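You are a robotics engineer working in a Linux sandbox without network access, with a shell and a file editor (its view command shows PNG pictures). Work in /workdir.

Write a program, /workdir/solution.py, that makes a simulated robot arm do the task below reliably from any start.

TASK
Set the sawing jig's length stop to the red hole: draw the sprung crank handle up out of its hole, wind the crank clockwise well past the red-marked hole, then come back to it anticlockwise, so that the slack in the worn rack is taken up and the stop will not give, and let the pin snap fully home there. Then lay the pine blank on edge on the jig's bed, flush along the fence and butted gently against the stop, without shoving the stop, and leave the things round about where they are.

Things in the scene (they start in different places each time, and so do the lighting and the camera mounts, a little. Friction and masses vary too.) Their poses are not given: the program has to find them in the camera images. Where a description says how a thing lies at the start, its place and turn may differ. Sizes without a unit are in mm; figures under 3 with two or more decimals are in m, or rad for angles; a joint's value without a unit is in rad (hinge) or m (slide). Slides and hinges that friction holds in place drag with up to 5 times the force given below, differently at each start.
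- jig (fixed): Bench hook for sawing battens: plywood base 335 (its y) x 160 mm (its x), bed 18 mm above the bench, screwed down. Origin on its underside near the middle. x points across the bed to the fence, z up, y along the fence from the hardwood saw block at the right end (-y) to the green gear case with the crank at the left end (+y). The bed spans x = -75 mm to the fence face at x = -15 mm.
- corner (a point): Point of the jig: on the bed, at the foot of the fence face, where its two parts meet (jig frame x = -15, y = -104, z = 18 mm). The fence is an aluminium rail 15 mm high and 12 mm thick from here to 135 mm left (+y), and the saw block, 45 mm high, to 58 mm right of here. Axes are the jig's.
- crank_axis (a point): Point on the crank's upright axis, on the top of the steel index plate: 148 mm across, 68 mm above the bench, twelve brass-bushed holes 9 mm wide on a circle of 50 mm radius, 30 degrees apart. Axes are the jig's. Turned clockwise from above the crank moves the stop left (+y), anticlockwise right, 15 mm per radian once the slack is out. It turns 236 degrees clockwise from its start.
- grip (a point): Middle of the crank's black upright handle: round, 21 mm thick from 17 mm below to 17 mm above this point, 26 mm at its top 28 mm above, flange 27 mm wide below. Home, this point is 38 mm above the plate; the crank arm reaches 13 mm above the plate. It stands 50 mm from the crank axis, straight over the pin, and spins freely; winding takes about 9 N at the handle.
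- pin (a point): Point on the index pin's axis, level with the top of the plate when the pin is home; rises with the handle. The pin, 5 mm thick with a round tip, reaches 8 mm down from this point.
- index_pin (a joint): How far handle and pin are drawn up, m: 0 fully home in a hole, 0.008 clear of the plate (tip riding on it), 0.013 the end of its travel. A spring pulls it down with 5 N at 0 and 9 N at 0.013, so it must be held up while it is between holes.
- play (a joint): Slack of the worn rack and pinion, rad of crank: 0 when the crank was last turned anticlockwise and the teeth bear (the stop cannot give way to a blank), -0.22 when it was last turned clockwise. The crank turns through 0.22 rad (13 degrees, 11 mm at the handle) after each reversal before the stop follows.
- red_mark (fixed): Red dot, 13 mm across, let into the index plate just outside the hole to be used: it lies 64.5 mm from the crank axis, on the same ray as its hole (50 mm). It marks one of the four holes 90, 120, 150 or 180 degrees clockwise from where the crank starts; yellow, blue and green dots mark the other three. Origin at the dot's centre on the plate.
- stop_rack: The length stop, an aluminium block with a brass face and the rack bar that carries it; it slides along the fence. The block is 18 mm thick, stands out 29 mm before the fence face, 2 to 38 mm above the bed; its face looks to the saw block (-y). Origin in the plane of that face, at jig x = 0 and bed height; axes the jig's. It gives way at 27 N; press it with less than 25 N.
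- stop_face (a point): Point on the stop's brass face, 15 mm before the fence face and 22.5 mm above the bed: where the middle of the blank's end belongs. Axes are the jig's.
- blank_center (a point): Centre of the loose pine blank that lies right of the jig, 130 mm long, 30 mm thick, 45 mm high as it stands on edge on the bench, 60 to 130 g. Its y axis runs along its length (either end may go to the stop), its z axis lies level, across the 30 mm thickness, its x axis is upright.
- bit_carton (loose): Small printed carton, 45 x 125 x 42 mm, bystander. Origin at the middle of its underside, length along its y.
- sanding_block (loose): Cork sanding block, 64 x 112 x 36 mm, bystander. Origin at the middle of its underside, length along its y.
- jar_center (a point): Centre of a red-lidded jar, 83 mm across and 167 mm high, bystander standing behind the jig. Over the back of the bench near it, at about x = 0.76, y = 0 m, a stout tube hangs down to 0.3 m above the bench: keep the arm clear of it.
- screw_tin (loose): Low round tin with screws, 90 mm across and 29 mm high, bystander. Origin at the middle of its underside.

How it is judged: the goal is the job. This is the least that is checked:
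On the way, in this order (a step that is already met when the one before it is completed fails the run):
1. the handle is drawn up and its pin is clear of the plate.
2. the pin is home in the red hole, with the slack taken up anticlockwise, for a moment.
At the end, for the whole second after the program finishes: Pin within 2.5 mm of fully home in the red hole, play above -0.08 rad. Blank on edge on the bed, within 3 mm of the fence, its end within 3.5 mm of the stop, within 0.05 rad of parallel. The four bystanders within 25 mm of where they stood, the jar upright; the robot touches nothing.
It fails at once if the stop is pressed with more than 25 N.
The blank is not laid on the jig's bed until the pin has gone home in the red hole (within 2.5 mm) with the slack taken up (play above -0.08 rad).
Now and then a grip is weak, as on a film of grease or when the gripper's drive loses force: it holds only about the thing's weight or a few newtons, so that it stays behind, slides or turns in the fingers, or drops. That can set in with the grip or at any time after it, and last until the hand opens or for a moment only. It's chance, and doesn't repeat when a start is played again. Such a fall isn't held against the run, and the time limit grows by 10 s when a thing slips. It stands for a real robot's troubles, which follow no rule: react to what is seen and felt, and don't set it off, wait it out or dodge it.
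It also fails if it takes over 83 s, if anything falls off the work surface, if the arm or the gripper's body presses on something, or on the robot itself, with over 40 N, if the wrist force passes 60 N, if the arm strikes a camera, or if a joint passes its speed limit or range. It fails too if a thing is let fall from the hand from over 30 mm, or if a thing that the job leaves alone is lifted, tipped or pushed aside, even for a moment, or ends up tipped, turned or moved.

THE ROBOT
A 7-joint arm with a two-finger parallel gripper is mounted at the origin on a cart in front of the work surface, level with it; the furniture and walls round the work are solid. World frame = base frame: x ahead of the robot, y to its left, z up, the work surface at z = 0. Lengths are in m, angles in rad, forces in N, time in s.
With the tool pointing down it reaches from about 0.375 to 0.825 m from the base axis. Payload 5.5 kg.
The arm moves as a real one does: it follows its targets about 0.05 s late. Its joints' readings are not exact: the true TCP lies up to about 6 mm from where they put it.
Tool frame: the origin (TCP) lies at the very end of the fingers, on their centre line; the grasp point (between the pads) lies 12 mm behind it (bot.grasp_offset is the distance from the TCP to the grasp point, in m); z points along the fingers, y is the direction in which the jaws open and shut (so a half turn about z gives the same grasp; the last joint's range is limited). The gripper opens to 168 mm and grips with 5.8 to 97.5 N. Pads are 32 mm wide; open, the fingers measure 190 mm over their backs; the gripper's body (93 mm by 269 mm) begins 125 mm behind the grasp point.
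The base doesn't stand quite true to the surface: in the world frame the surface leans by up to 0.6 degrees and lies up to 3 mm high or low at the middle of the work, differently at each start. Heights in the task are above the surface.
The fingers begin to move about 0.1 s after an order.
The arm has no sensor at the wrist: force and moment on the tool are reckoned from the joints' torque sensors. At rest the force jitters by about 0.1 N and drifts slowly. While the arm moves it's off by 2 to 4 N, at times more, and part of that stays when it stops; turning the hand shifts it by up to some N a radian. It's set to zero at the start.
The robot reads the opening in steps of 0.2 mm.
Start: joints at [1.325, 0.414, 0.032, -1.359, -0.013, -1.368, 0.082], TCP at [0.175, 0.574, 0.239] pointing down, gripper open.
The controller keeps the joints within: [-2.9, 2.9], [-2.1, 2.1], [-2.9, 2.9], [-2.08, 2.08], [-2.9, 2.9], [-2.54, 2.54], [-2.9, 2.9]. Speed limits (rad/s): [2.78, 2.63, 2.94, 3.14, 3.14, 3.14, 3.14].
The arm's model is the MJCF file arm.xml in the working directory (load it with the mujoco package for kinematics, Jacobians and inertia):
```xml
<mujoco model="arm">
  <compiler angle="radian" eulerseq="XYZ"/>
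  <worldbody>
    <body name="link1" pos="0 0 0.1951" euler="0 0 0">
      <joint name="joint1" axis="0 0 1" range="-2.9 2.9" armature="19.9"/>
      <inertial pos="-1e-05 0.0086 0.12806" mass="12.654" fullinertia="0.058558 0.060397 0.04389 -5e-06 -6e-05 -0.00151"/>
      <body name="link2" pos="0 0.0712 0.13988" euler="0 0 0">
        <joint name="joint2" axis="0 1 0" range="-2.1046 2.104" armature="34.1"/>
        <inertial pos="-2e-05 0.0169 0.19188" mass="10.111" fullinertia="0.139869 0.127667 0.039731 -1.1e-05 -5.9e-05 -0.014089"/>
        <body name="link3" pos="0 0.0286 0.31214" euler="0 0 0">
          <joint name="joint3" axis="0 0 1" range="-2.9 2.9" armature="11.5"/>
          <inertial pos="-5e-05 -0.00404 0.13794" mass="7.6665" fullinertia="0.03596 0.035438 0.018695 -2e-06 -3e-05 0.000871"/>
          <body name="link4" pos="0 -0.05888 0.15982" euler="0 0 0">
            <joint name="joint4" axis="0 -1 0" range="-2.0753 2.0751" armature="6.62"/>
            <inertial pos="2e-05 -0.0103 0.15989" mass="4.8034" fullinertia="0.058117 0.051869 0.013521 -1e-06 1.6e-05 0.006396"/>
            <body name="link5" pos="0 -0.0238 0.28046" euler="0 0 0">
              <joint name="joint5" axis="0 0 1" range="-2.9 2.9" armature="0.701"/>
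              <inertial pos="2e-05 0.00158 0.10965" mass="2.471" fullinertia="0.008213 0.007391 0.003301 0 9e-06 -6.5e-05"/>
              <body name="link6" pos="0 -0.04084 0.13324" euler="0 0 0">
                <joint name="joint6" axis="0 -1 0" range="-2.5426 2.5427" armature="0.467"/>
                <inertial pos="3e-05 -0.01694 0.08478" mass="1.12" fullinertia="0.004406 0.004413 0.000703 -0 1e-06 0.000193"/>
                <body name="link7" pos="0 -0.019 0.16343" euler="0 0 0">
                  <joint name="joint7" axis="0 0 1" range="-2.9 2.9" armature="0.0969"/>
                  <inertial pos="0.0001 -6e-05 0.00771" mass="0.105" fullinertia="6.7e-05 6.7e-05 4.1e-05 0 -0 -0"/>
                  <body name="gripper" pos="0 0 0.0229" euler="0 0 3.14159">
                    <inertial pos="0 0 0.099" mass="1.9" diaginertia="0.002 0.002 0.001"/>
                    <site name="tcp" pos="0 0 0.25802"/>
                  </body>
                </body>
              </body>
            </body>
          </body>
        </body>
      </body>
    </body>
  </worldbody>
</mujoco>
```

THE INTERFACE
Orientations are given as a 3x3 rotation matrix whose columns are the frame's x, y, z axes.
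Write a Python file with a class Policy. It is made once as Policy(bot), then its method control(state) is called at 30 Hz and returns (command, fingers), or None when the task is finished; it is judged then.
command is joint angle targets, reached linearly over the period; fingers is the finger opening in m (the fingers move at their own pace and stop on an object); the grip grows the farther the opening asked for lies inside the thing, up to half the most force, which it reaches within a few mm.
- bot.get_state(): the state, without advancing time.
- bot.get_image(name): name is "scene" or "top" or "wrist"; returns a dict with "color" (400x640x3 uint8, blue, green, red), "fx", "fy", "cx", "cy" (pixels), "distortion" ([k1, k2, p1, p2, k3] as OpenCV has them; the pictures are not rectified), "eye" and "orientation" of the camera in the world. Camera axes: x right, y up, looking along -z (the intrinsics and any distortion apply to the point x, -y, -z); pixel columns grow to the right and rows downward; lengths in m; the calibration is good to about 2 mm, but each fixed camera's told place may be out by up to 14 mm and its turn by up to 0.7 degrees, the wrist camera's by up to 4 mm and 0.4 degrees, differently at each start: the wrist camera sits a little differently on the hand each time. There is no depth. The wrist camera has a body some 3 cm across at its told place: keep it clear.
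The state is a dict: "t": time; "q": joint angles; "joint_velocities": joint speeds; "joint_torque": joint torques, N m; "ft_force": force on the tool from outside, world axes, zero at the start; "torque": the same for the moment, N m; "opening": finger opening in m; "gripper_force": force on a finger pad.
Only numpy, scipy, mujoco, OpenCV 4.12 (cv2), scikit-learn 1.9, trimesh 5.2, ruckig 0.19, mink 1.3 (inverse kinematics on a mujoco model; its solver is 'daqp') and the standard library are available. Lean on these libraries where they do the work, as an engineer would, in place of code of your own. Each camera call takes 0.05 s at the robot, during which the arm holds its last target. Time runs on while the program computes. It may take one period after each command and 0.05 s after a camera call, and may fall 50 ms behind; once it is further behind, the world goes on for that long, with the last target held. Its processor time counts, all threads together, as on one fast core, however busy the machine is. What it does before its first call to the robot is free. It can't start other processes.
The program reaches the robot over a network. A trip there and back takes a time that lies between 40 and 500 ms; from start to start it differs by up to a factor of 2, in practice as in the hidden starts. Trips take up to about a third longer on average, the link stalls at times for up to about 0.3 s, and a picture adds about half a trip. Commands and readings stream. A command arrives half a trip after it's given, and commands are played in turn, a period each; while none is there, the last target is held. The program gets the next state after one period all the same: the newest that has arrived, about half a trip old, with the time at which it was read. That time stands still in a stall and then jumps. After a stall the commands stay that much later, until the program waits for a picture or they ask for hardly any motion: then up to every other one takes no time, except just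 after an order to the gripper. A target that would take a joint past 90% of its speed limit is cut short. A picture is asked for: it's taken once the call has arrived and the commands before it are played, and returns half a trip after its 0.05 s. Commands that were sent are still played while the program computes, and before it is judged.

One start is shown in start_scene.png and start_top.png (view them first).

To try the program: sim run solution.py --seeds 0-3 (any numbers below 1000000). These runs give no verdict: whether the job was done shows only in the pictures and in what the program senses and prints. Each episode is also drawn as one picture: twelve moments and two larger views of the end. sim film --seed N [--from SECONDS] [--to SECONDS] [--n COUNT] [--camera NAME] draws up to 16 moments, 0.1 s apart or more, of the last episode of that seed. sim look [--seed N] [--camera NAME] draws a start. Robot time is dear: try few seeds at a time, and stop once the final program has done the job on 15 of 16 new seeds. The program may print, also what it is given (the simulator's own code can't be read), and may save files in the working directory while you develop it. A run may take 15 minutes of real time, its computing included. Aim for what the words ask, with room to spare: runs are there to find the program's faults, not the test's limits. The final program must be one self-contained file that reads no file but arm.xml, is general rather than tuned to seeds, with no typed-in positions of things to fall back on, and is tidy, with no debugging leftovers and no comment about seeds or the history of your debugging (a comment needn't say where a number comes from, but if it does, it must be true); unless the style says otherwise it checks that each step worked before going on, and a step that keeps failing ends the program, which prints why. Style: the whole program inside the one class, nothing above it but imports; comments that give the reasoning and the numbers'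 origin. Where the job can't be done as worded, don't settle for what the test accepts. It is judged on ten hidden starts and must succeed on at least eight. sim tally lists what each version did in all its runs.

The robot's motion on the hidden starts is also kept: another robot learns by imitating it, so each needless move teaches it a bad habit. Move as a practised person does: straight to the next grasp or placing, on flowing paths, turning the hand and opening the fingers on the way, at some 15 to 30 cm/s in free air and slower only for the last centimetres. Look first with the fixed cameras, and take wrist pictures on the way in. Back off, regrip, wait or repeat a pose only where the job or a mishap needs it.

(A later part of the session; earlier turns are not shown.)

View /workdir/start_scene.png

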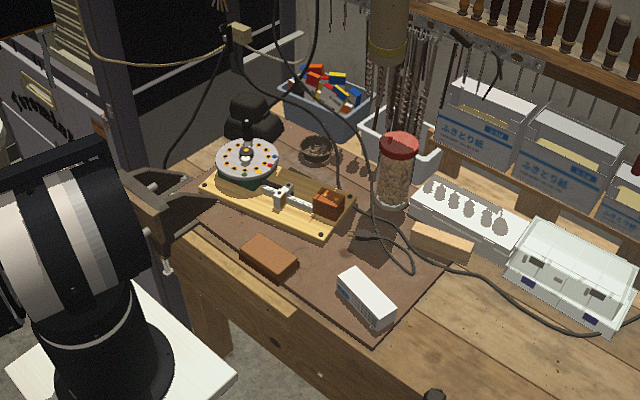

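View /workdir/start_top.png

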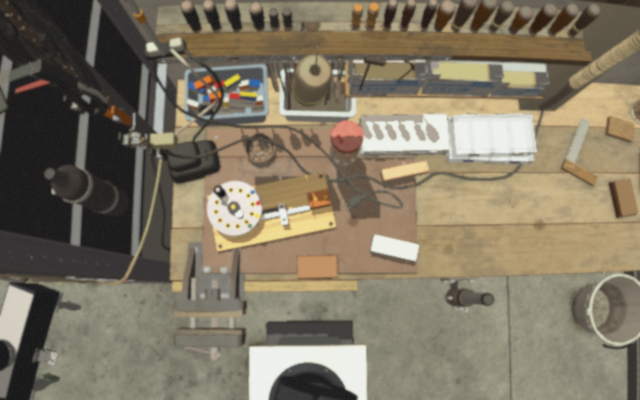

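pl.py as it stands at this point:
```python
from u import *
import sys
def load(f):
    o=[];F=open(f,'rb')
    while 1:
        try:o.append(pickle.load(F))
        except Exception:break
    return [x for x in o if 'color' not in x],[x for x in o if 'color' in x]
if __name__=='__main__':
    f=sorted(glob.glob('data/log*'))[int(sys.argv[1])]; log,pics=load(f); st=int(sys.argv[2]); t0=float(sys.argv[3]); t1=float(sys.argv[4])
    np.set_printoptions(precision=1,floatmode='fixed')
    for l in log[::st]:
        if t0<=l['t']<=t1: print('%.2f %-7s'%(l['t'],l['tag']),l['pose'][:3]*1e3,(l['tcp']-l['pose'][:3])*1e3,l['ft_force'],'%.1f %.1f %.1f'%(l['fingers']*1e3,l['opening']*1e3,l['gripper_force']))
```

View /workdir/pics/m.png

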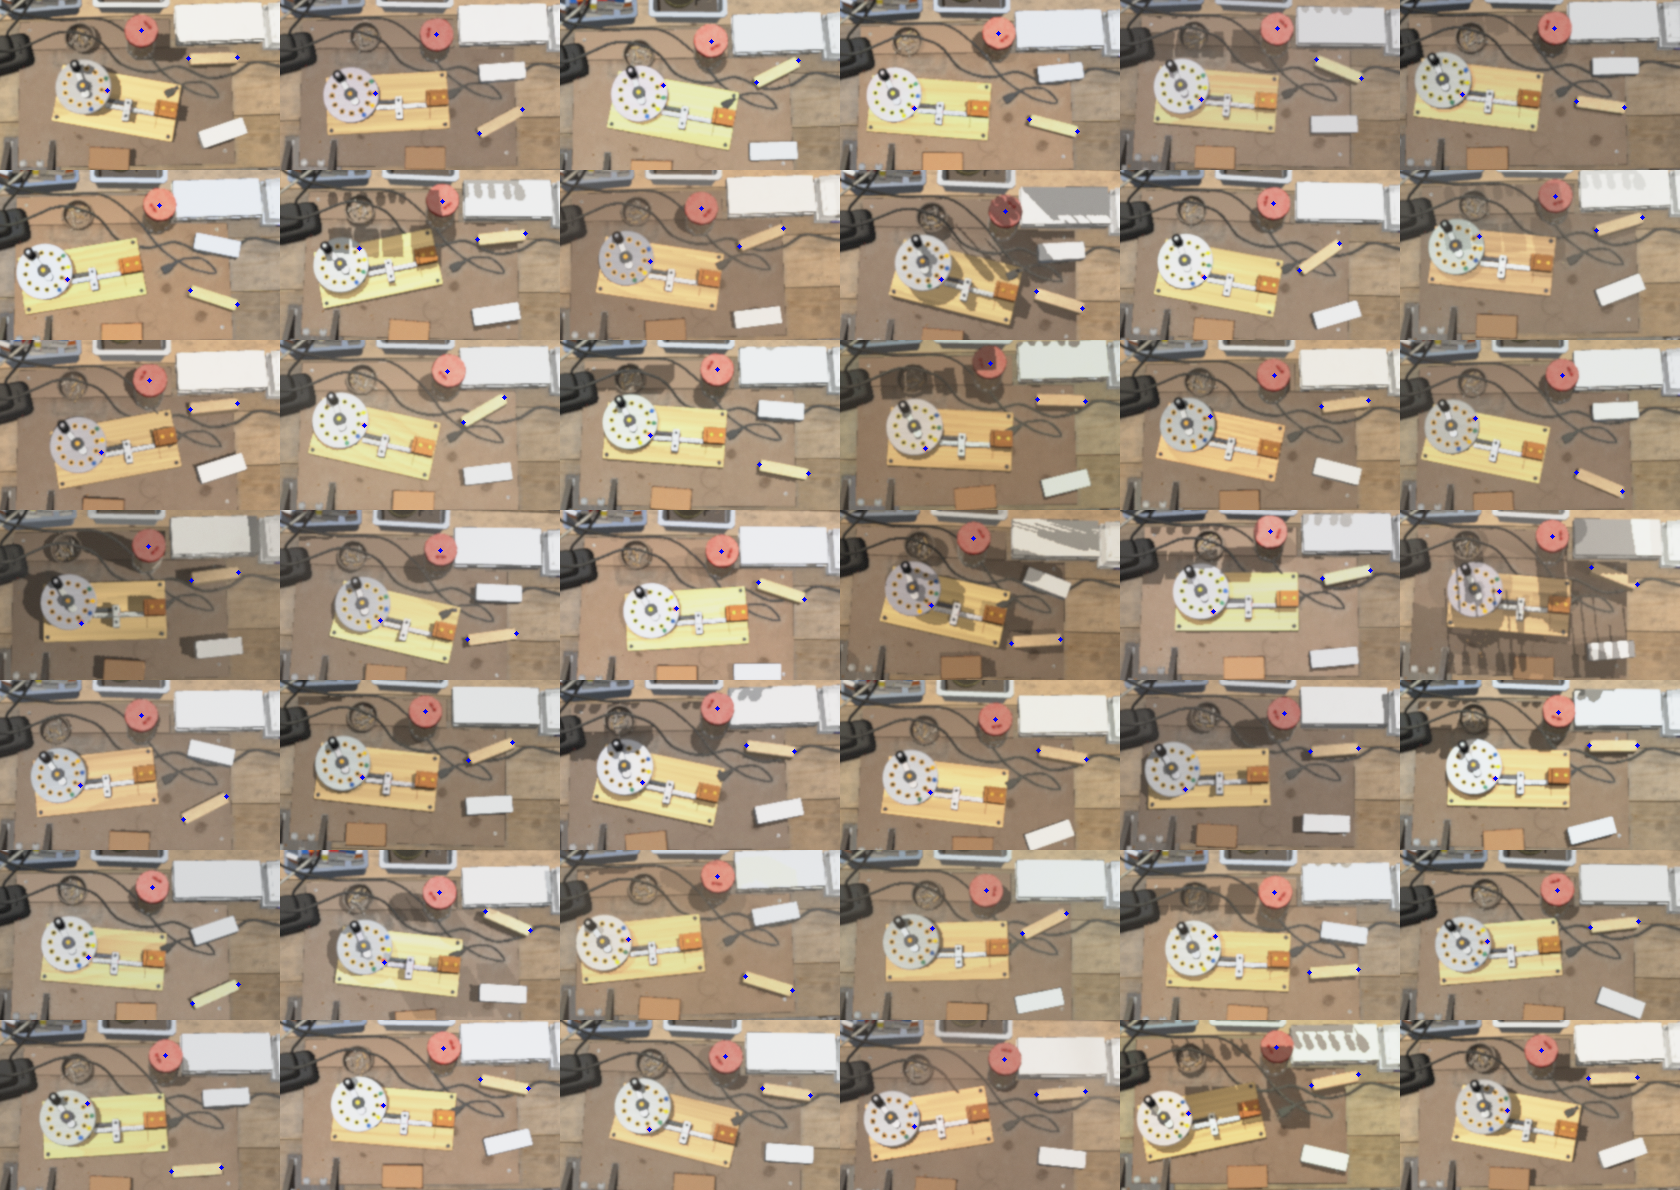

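```bash
cd /workdir; cat > hook.py <<'E'

import pickle, time
_P=Policy
class Policy(_P):
    def __init__(s,bot):
        s.f=open('data/log_%d.pkl'%time.time_ns(),'wb'); super().__init__(bot)
    def look(s,name):
        p=super().look(name); st=s.state
        raw=s.remount(p,-s.mount) if name=='wrist' else p
        keep={k:getattr(s,k) for k in('jig','mount','stop_y','along','depth','jar') if hasattr(s,k)}
        import copy
        pickle.dump(dict({k:v for k,v in raw.items() if k!='log'},name=name,st=st,pose=s.pose.copy(),keep=copy.deepcopy(keep)),s.f); return p
    def control(s,st):
        r=super().control(st); g=s.steps; names=[]
        while g is not None and g.gi_frame is not None: names.append(g.gi_code.co_name); g=g.gi_yieldfrom
        pickle.dump(dict(st,pose=s.pose.copy(),fingers=s.fingers,tcp=s.tcp.copy(),tag='/'.join(n[:5] for n in names[-2:])),s.f); s.f.flush()
        return r
E
cat > go.sh <<'E'
cat solution.py hook.py $2 > dev.py; sim run dev.py --seeds $1
E
sh go.sh 15; python pl.py -1 3 4 99
```

```text
seed 15: ran (21.67 s, 0.16 s of it while the program computed)
  peaks (forces smoothed over 0.04 s; joint_speed as a share of its limit): {'wrist_N': 16.41, 'joint_speed': 0.45}
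  printed:
      0.5 s  mount [-1.70321531  4.0486448   4.54677139 -0.0183407 ] -0.07149229393425313
      4.0 s  jig [ 0.58237212  0.17024293  0.06608421 -0.22277175] 9 0.18
      4.0 s  cap 29.24 r 49.8 m 0.90 c 0.93
     13.5 s  jig [ 0.5830313   0.1697455   0.06648712 -0.22353576] 9 0.13
     13.5 s  cap -95.52 r 50.3 m 0.88 c 1.05
     14.0 s  jig [ 0.58308633  0.16974812  0.06654643 -0.22354489] 9 0.12
     14.0 s  cap -90.62 r 50.3 m 0.88 c 1.05
     15.9 s  jig [ 0.58290823  0.17002184  0.06706787 -0.22327581] 10 0.16
     15.9 s  cap -89.43 r 50.7 m 0.83 c 1.00
     15.9 s  stop [(array([-55.88684978, -93.15645209, -12.        ]), np.float32(0.88601905)), (array([-19.43058545, -93.10700127, -12.        ]), np.float32(0.8963716))]
     15.9 s  pin home, +0.5 mm from the red hole's centre; stop 94.9 mm from the saw block
     17.9 s  blank [ 0.61381048 -0.21168952  0.0390146   2.09788442] guess [ 0.61090823 -0.21397816  0.04406787  2.0943951 ] sides [0.7205343  0.71641546 0.73217875 0.74252015] 0.7111495137214661
     20.2 s  giving up: lost
seed 15 drawn, picture: /workdir/pics/film_7_15.png
1 run
4.07 turn_/move [604.4 168.3 165.3] [-1.3 -0.0  1.6] [-1.7  0.7  1.5] 50.0 110.1 0.0
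4.16 turn_/move [609.3 171.4 162.4] [-6.3 -3.4  4.1] [-1.8  0.7  1.5] 50.0 110.1 0.0
4.27 turn_/move [617.1 176.2 157.8] [-13.7  -8.2   7.9] [-3.3  0.5  1.1] 50.0 99.7 0.0
4.36 turn_/move [624.8 181.0 153.1] [-18.7 -12.3  11.8] [-4.1  0.1  1.9] 50.0 81.0 0.0
4.47 turn_/move [629.3 183.8 147.1] [-15.4 -11.8  13.9] [-3.0  0.6  3.2] 50.0 57.8 0.0
4.57 turn_/move [630.3 184.4 137.6] [-8.9 -6.4 16.8] [-1.2 -0.0  0.2] 50.0 50.9 0.0
4.67 turn_/move [630.3 184.4 125.9] [-2.5 -1.2 21.6] [-0.5  1.0  0.4] 50.0 50.1 0.0
4.77 turn_/move [630.3 184.4 113.9] [ 1.4  0.9 26.8] [0.3 1.2 1.3] 50.0 49.9 0.0
4.87 turn_/move [630.3 184.4 102.5] [ 2.3  0.4 28.9] [-0.1  0.4  2.6] 50.0 49.9 0.0
4.94 turn_/move [630.3 184.4  94.9] [ 1.1 -0.6 27.4] [-1.3  0.3  4.0] 50.0 49.9 0.0
5.06 turn_/move [630.3 184.4  92.7] [ 0.2 -0.3 14.8] [-0.4 -1.2  3.1] 50.0 49.9 0.0
5.17 turn_/grip [630.3 184.4  92.6] [-0.6 -0.2  3.2] [ 1.1 -1.3  1.7] 18.0 49.9 0.0
5.27 turn_/grip [630.3 184.4  92.6] [-1.2 -0.1 -1.7] [-0.6 -0.4  0.2] 18.0 49.9 0.0
5.37 turn_/grip [630.3 184.4  92.6] [-0.8  0.0 -1.7] [-0.7 -0.3  1.6] 18.0 49.9 0.0
5.45 turn_/grip [630.3 184.4  92.6] [-0.9  0.0 -1.7] [-0.9 -0.3  1.0] 18.0 45.3 0.0
5.56 turn_/grip [630.3 184.4  92.6] [-0.8  0.0 -1.7] [ 0.6 -0.8  3.8] 18.0 25.1 2.0
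5.66 draw_/move [630.3 184.4  93.2] [-0.5  0.1 -2.2] [-0.0 -0.5  0.8] 18.0 24.2 48.8
5.77 draw_/move [630.3 184.4  95.6] [-0.5  0.1 -4.2] [-2.4 -1.0 -4.6] 18.0 24.2 48.8
5.87 draw_/move [630.3 184.4  98.1] [-0.4  0.1 -6.4] [-4.2 -1.5 -5.0] 18.0 24.2 48.8
5.96 draw_/move [630.3 184.4 100.5] [-0.4  0.1 -7.8] [-2.8 -2.1 -5.3] 18.0 24.2 48.8
6.06 draw_/move [630.3 184.4 101.4] [-0.7  0.3 -5.9] [-1.3 -2.1 -5.9] 18.0 24.2 48.8
6.15 draw_/hold [630.3 184.4 101.4] [-0.6  0.6 -2.7] [-1.7 -2.7 -6.0] 18.0 24.2 48.8
6.26 turn_/wind [630.7 183.1 101.5] [-0.8  2.1 -0.1] [-2.4 -3.0 -6.4] 18.0 24.2 48.8
6.36 turn_/wind [631.4 179.9 101.5] [-1.6  5.2  0.2] [-2.3 -3.2 -6.6] 18.0 24.2 48.8
6.46 turn_/wind [632.0 175.9 101.4] [-2.2  8.9  0.3] [-3.1 -1.6 -7.2] 18.0 24.2 48.8
6.55 turn_/wind [632.3 172.2 101.4] [-2.2 11.2  0.7] [-3.5  1.1 -7.5] 18.0 24.2 48.8
6.57 turn_/wind [632.4 170.6 101.3] [-2.0 12.3  0.8] [-3.6  2.0 -7.6] 18.0 24.2 48.7
6.57 turn_/wind [632.4 170.2 101.2] [-2.0 12.7  0.9] [-3.6  2.0 -7.6] 18.0 24.2 48.7
6.84 turn_/wind [632.3 169.5 101.2] [-0.1  4.2  1.2] [-6.5  2.5 -7.2] 18.0 24.2 48.8
6.96 turn_/wind [632.1 166.7 101.1] [0.2 6.8 1.3] [-6.8  3.2 -7.1] 18.0 24.2 48.8
7.07 turn_/wind [631.6 162.7 101.0] [0.8 8.5 1.3] [-7.7  7.8 -5.6] 18.0 24.2 48.7
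7.17 turn_/wind [630.7 158.9 100.9] [ 1.7 11.2  1.3] [-8.7  6.8 -6.7] 18.0 24.2 48.8
7.27 turn_/wind [630.2 157.5 100.8] [ 2.5 12.3  1.5] [-9.5  7.8 -6.9] 18.0 24.2 48.8
7.35 turn_/wind [629.5 155.9 100.7] [ 3.3 12.0  1.5] [-12.3   9.9  -7.0] 18.0 24.2 48.8
7.47 turn_/wind [628.3 153.1 100.7] [ 3.9 10.0  0.5] [-8.7  9.6 -5.5] 18.0 24.2 48.7
7.57 turn_/wind [626.6 149.4 100.8] [4.8 9.6 0.2] [-6.4 10.0 -6.0] 18.0 24.2 48.8
7.66 turn_/wind [625.2 146.7 100.8] [ 5.9 10.7  0.4] [-5.0 10.9 -6.0] 18.0 24.2 48.7
7.72 turn_/wind [624.4 145.5 100.8] [ 6.2 11.2  0.5] [-3.1 10.5 -6.8] 18.0 24.2 48.8
7.85 turn_/wind [623.4 143.9 100.8] [6.1 9.9 0.6] [ 1.8  8.5 -5.9] 18.0 24.2 48.8
7.97 turn_/wind [621.4 140.8 100.8] [6.6 8.5 0.8] [ 0.5  9.3 -8.1] 18.0 24.2 48.8
8.06 turn_/wind [619.0 137.8 100.8] [7.8 8.7 1.1] [ 1.1  8.3 -7.3] 18.0 24.2 48.8
8.17 turn_/wind [617.6 136.2 100.7] [8.6 9.1 1.3] [ 2.0  8.3 -6.6] 18.0 24.2 48.8
8.26 turn_/wind [616.6 135.2 100.7] [8.9 8.9 1.2] [ 3.5  9.3 -4.7] 18.0 24.2 48.8
8.36 turn_/wind [614.6 133.3 100.6] [8.9 7.7 1.1] [ 4.3  7.8 -6.5] 18.0 24.2 48.8
8.46 turn_/wind [611.8 130.9 100.6] [9.3 6.7 1.3] [ 3.8  6.5 -7.8] 18.0 24.2 48.8
8.57 turn_/wind [609.6 129.3 100.5] [10.0  6.4  1.6] [ 3.9  7.1 -7.3] 18.0 24.2 48.8
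8.66 turn_/wind [608.3 128.4 100.5] [10.8  6.7  1.6] [ 4.5  7.2 -6.6] 18.0 24.2 48.8
8.68 turn_/wind [607.7 128.0 100.4] [11.2  6.9  1.6] [ 4.4  7.9 -6.6] 18.0 24.2 48.8
8.87 turn_/wind [607.3 127.8 100.4] [6.9 2.8 1.3] [ 5.2  6.6 -6.4] 18.0 24.2 48.8
8.97 turn_/wind [605.5 126.7 100.3] [6.7 2.1 1.7] [ 5.6  5.6 -7.4] 18.0 24.2 48.8
9.04 turn_/wind [602.1 125.0 100.3] [9.1 3.1 1.8] [ 5.2  5.6 -6.4] 18.0 24.2 48.8
9.17 turn_/wind [599.0 123.7 100.2] [11.6  4.1  1.9] [ 6.0  5.5 -5.9] 18.0 24.2 48.8
9.18 turn_/wind [598.2 123.4 100.1] [12.4  4.3  1.9] [ 6.0  5.9 -5.9] 18.0 24.2 48.8
9.18 turn_/wind [598.0 123.3 100.1] [12.5  4.4  2.0] [ 6.0  5.9 -5.9] 18.0 24.2 48.8
9.46 turn_/wind [597.4 123.1 100.1] [6.6 1.0 1.4] [ 4.5  3.6 -6.6] 18.0 24.2 48.8
9.56 turn_/wind [594.8 122.3 100.0] [8.7 1.4 2.1] [ 6.9  4.8 -6.5] 18.0 24.2 48.8
9.66 turn_/wind [590.9 121.3 100.0] [11.0  1.8  1.8] [ 5.6  3.8 -7.7] 18.0 24.2 48.8
9.77 turn_/wind [588.7 120.9  99.9] [12.6  1.9  1.8] [ 5.3  4.3 -8.0] 18.0 24.2 48.8
9.86 turn_/wind [588.0 120.8  99.9] [12.7  1.8  1.6] [ 5.6  4.3 -7.1] 18.0 24.2 48.8
9.97 turn_/wind [586.0 120.6  99.9] [11.6  1.0  1.2] [ 7.3  2.5 -5.9] 18.0 24.2 48.8
10.07 turn_/wind [582.2 120.4 100.0] [11.2  0.1  1.3] [ 6.2  3.7 -5.0] 18.0 24.2 48.8
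10.17 turn_/wind [579.4 120.4  99.9] [12.3 -0.3  1.9] [ 6.0  4.4 -5.5] 18.0 24.2 48.8
10.25 turn_/wind [578.6 120.4  99.9] [13.0 -0.3  2.0] [ 7.7  4.5 -4.7] 18.0 24.2 48.8
10.36 turn_/wind [577.3 120.5  99.9] [12.2 -0.6  1.4] [ 8.4  2.5 -7.5] 18.0 24.2 48.8
10.46 turn_/wind [574.0 120.8  99.9] [11.3 -1.5  1.2] [ 7.9  1.1 -8.0] 18.0 24.2 48.8
10.56 turn_/wind [570.7 121.4  99.9] [11.8 -2.4  1.7] [ 6.6  2.8 -7.6] 18.0 24.2 48.8
10.64 turn_/wind [569.6 121.7  99.9] [12.7 -2.6  2.2] [ 7.4  2.3 -7.6] 18.0 24.2 48.8
10.76 turn_/wind [568.9 121.8  99.8] [12.3 -2.9  1.7] [ 8.3  3.0 -7.2] 18.0 24.2 48.8
10.86 turn_/wind [566.7 122.5  99.9] [11.0 -3.9  1.3] [ 7.7  4.9 -7.7] 18.0 24.2 48.8
10.94 turn_/wind [563.6 123.7  99.9] [11.2 -5.2  1.6] [ 6.7  6.3 -6.8] 18.0 24.2 48.8
10.94 turn_/wind [562.7 124.1  99.9] [12.0 -5.7  1.6] [ 6.7  6.3 -6.8] 18.0 24.2 48.8
11.16 turn_/wind [561.9 124.6  99.8] [11.7 -5.9  2.0] [ 7.4  5.1 -6.1] 18.0 24.2 48.8
11.27 turn_/wind [560.3 125.4  99.8] [10.6 -6.0  1.5] [ 8.0  3.5 -5.7] 18.0 24.2 48.8
11.37 turn_/wind [557.5 126.9  99.8] [10.1 -6.4  1.7] [ 7.9  2.1 -7.6] 18.0 24.2 48.8
11.44 turn_/wind [556.1 127.6  99.8] [11.0 -6.7  2.2] [ 8.7  1.3 -7.9] 18.0 24.2 48.8
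11.55 turn_/wind [555.6 128.0  99.7] [11.1 -6.8  2.1] [ 8.6  0.5 -7.3] 18.0 24.2 48.8
11.66 turn_/wind [554.5 128.7  99.7] [10.5 -6.8  1.7] [ 9.3  0.4 -6.0] 18.0 24.2 48.8
11.77 turn_/wind [552.2 130.3  99.7] [ 9.5 -7.0  1.6] [ 9.6  0.3 -7.6] 18.0 24.2 48.8
11.86 turn_/wind [550.5 131.5  99.7] [10.0 -7.4  2.0] [ 9.2 -0.5 -7.3] 18.0 24.2 48.8
11.93 turn_/wind [550.0 131.9  99.7] [10.4 -7.7  2.1] [ 9.0 -1.2 -6.7] 18.0 24.2 48.8
12.06 turn_/wind [549.5 132.4  99.7] [ 9.7 -7.5  1.7] [ 8.4 -1.2 -6.6] 18.0 24.2 48.8
12.16 turn_/wind [549.6 132.3  99.7] [ 7.1 -6.0  1.5] [ 8.1 -2.6 -6.3] 18.0 24.2 48.8
12.22 turn_/wind [551.6 130.7  99.7] [ 3.6 -3.3  1.7] [ 7.5 -2.3 -5.0] 18.0 24.2 48.8
12.36 turn_/wind [554.1 129.0  99.7] [ 0.4 -0.9  1.9] [ 7.2 -3.0 -5.2] 18.0 24.2 48.8
12.46 turn_/wind [556.7 127.5  99.7] [-2.6  0.9  1.7] [ 7.6 -2.6 -5.4] 18.0 24.2 48.8
12.53 turn_/wind [559.3 126.1  99.7] [-5.5  2.4  1.7] [ 7.2 -3.1 -5.7] 18.0 24.2 48.8
12.67 turn_/wind [562.0 124.9  99.7] [-7.2  3.6  2.1] [-1.1 -1.2 -6.5] 18.0 24.2 48.8
12.77 turn_/wind [564.9 123.8  99.6] [-8.9  4.0  1.9] [-1.5 -1.2 -6.6] 18.0 24.2 48.8
12.87 turn_/wind [567.7 122.9  99.7] [-9.6  3.7  1.1] [-2.2 -1.2 -7.2] 18.0 24.2 48.8
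12.97 turn_/wind [570.0 122.3  99.8] [-9.4  3.0  0.3] [-3.0 -1.4 -5.7] 18.0 24.2 48.8
13.47 turn_/wind [570.7 122.2 100.0] [-2.2  0.3 -1.1] [-10.1  -0.4  -6.7] 18.0 24.2 48.8
13.60 turn_/wind [573.2 121.7 100.3] [-4.7  0.7 -1.4] [-9.9 -0.6 -6.9] 18.0 24.2 48.8
13.71 turn_/wind [574.8 121.5 100.5] [-6.3  1.0 -1.5] [-10.5  -0.9  -8.0] 18.0 24.2 48.7
14.06 relea/hold [574.8 121.5 100.5] [-1.7  0.4 -0.9] [-11.0  -2.2  -7.5] 70.0 24.2 48.8
14.14 relea/hold [574.8 121.5 100.5] [-1.7  0.4 -0.9] [-11.0  -2.4  -7.7] 70.0 24.2 48.8
14.26 relea/hold [574.8 121.5 100.5] [-1.4  0.5 -0.7] [-0.7  0.8  0.4] 70.0 26.7 0.5
14.37 set_s/move [574.8 121.5 101.2] [-0.4  0.6 -0.9] [-2.0  0.1  0.9] 70.0 46.3 0.0
14.47 set_s/move [574.8 121.5 105.9] [-0.4  0.6 -5.5] [-1.9 -0.2  0.5] 70.0 65.3 0.0
14.53 set_s/move [574.8 121.5 117.2] [ -0.4   0.6 -16.8] [-1.6 -0.0  0.5] 70.0 68.8 0.0
14.66 set_s/move [574.8 121.5 132.5] [  0.0   0.3 -30.9] [-1.0 -0.3 -0.6] 70.0 70.0 0.0
14.77 set_s/move [574.8 121.5 147.9] [ -1.0  -0.0 -36.5] [-1.7 -1.2 -0.3] 70.0 70.0 0.0
14.86 set_s/move [574.3 121.0 159.2] [  0.6   0.4 -34.6] [-2.3 -0.8 -0.4] 70.0 70.0 0.0
14.95 set_s/move [570.9 117.9 163.9] [  4.8   3.6 -23.3] [-0.4 -0.8  0.7] 70.0 70.0 0.0
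15.06 set_s/move [562.2 110.0 164.5] [14.5 11.6 -7.3] [-0.0  0.8  3.5] 70.0 70.0 0.0
15.15 set_s/move [550.0  98.9 164.5] [25.7 22.1  0.3] [-2.1  0.9  0.3] 70.0 70.0 0.0
15.26 set_s/move [537.2  87.3 164.5] [33.0 28.2  2.2] [0.2 1.9 3.2] 70.0 70.0 0.0
15.36 set_s/move [526.7  77.7 164.5] [27.6 25.8 -0.6] [-0.0  0.4  2.2] 70.0 70.0 0.0
15.46 set_s/move [521.1  72.6 164.5] [18.6 18.2 -0.9] [-1.0  1.4  1.9] 70.0 70.0 0.0
15.55 set_s/move [519.7  71.4 164.5] [9.2 8.8 0.1] [-2.8 -0.1  2.3] 70.0 70.0 0.0
15.67 appro/move [519.7  71.3 164.5] [ 0.1 -1.2  1.3] [-0.5 -0.7  1.4] 70.0 70.0 0.0
15.98 appro/move [520.0  69.8 164.3] [-0.2  0.3  1.3] [-0.6  0.3  1.4] 70.0 70.0 0.0
16.09 appro/move [521.6  63.2 163.4] [-1.7  7.0  1.8] [-0.5  0.6  1.6] 70.0 70.0 0.0
16.18 appro/move [524.9  49.0 161.4] [-5.2 21.4  3.3] [-0.6  0.5  1.4] 70.0 70.0 0.0
16.29 appro/move [529.8  27.5 158.3] [-9.3 41.1  4.9] [-1.1  2.4  1.6] 70.0 70.0 0.0
16.40 appro/move [535.9   1.5 154.6] [-12.0  55.5   7.2] [-4.2  1.9  2.8] 70.0 70.0 0.0
16.48 appro/move [542.1 -25.5 150.8] [-14.2  66.2   9.2] [-2.6  2.0  1.8] 70.0 70.0 0.0
16.59 appro/move [548.4 -52.5 147.0] [-13.9  64.8   9.3] [-2.3  0.1  2.9] 70.0 70.0 0.0
16.70 appro/move [555.2 -79.3 143.2] [-13.6  60.4   8.3] [-0.1 -0.2  3.3] 70.0 70.0 0.0
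16.80 appro/move [ 563.4 -105.6  139.4] [-15.6  58.8   7.6] [-2.7 -0.6  2.0] 70.0 70.0 0.0
16.88 appro/move [ 573.4 -131.4  135.8] [-20.6  64.4   8.3] [-1.5  0.0  2.4] 70.0 70.0 0.0
16.99 appro/move [ 584.9 -156.6  132.2] [-23.7  62.4   7.7] [-2.6  1.3  2.4] 70.0 70.0 0.0
17.09 appro/move [ 597.3 -181.6  128.6] [-26.5  61.8   8.4] [-2.5  0.3  2.2] 70.0 70.0 0.0
17.18 appro/move [ 609.5 -205.9  125.2] [-28.2  62.5   8.6] [-2.2 -0.2  1.1] 70.0 70.0 0.0
17.28 appro/move [ 619.8 -226.4  122.3] [-26.3  58.2   7.8] [-1.6  0.6  1.7] 70.0 70.0 0.0
17.38 appro/move [ 626.8 -240.3  120.3] [-20.5  47.5   6.2] [-3.4 -1.4  2.3] 70.0 70.0 0.0
17.50 appro/move [ 630.2 -247.2  119.3] [-10.1  27.9   2.3] [-0.3 -1.1  1.9] 70.0 70.0 0.0
17.59 appro/move [ 631.1 -249.0  119.1] [-3.1 14.5 -2.0] [-2.1 -0.8  2.2] 70.0 70.0 0.0
17.70 take_/move [ 631.2 -249.1  119.0] [ 1.5  1.9 -2.2] [ 0.2 -0.6  1.2] 50.0 70.0 0.0
18.05 take_/move [ 630.9 -248.4  117.7] [1.9 0.5 1.9] [-2.3  0.8  3.2] 50.0 70.0 0.0
18.18 take_/move [ 629.6 -245.3  111.7] [ 2.7 -3.4  8.4] [-2.4  0.2  4.1] 50.0 70.0 0.0
18.27 take_/move [ 627.2 -239.6  100.4] [ 3.4 -8.7 18.9] [-1.4 -1.0  3.8] 50.0 62.6 0.0
18.38 take_/move [ 624.3 -232.7   87.0] [  4.2 -13.9  25.5] [-1.7 -0.2  2.0] 50.0 51.4 0.0
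18.48 take_/move [ 621.7 -226.6   75.0] [  3.1 -15.9  26.0] [-2.7 -1.1  5.0] 50.0 50.1 0.0
18.58 take_/move [ 619.8 -222.3   65.9] [  1.0 -13.6  22.9] [-3.6 -0.6  2.5] 50.0 50.1 0.0
18.67 take_/move [ 617.9 -218.7   57.1] [  0.9 -12.0  21.7] [-1.6  0.0  1.0] 50.0 49.9 0.0
18.77 take_/move [ 615.7 -214.9   46.6] [  0.4 -10.3  21.6] [-2.8  1.3  2.9] 50.0 49.9 0.0
18.88 take_/move [ 613.4 -210.9   35.8] [  2.7 -11.1  23.8] [-1.9 -0.8  3.6] 50.0 49.9 0.0
18.98 take_/move [ 611.6 -207.9   27.6] [ 3.1 -9.9 20.4] [-3.1 -0.9  2.5] 50.0 49.9 0.0
19.07 take_/move [ 611.0 -206.8   24.5] [ 1.8 -6.5 13.8] [-3.1 -0.2  0.6] 50.0 49.9 0.0
19.18 take_/move [ 610.9 -206.7   24.2] [-0.6 -1.4  4.0] [-1.1 -0.0  1.5] 50.0 49.9 0.0
19.27 take_/grip [ 610.9 -206.7   24.2] [-0.7 -0.0  0.9] [-3.4 -0.6  0.4] 22.0 49.9 0.0
19.38 take_/grip [ 610.9 -206.7   24.2] [-0.2  0.1  0.4] [-3.5  0.9  2.8] 22.0 49.9 0.0
19.48 take_/grip [ 610.9 -206.7   24.2] [-0.1  0.2  0.4] [-3.6  1.0  2.6] 22.0 48.4 0.0
19.58 take_/grip [ 610.9 -206.7   24.2] [-0.1  0.2  0.4] [-3.7  1.0  2.7] 22.0 31.4 0.0
19.68 carry/move [ 610.9 -206.7   24.9] [-0.1  0.2 -0.3] [-3.5  0.4  5.4] 22.0 29.9 48.7
19.76 carry/move [ 610.9 -206.7   29.6] [-0.1  0.3 -4.9] [-3.5  0.3  5.7] 22.0 29.9 48.7
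19.88 carry/move [ 610.9 -206.7   41.4] [ -0.1   0.3 -16.8] [-3.5  0.4  5.5] 22.0 29.9 48.7
19.98 carry/move [ 610.9 -206.7   58.8] [  0.2   0.1 -33.7] [-2.1  0.1 -0.3] 22.0 29.9 48.7
20.07 carry/move [ 610.9 -206.7   77.6] [ -1.0   0.8 -46.7] [-1.2  1.7 -2.1] 22.0 29.9 48.7
20.16 carry/move [ 610.8 -206.5   94.0] [ -1.0   0.5 -48.3] [-3.3  1.2 -0.0] 22.0 29.7 48.5
```

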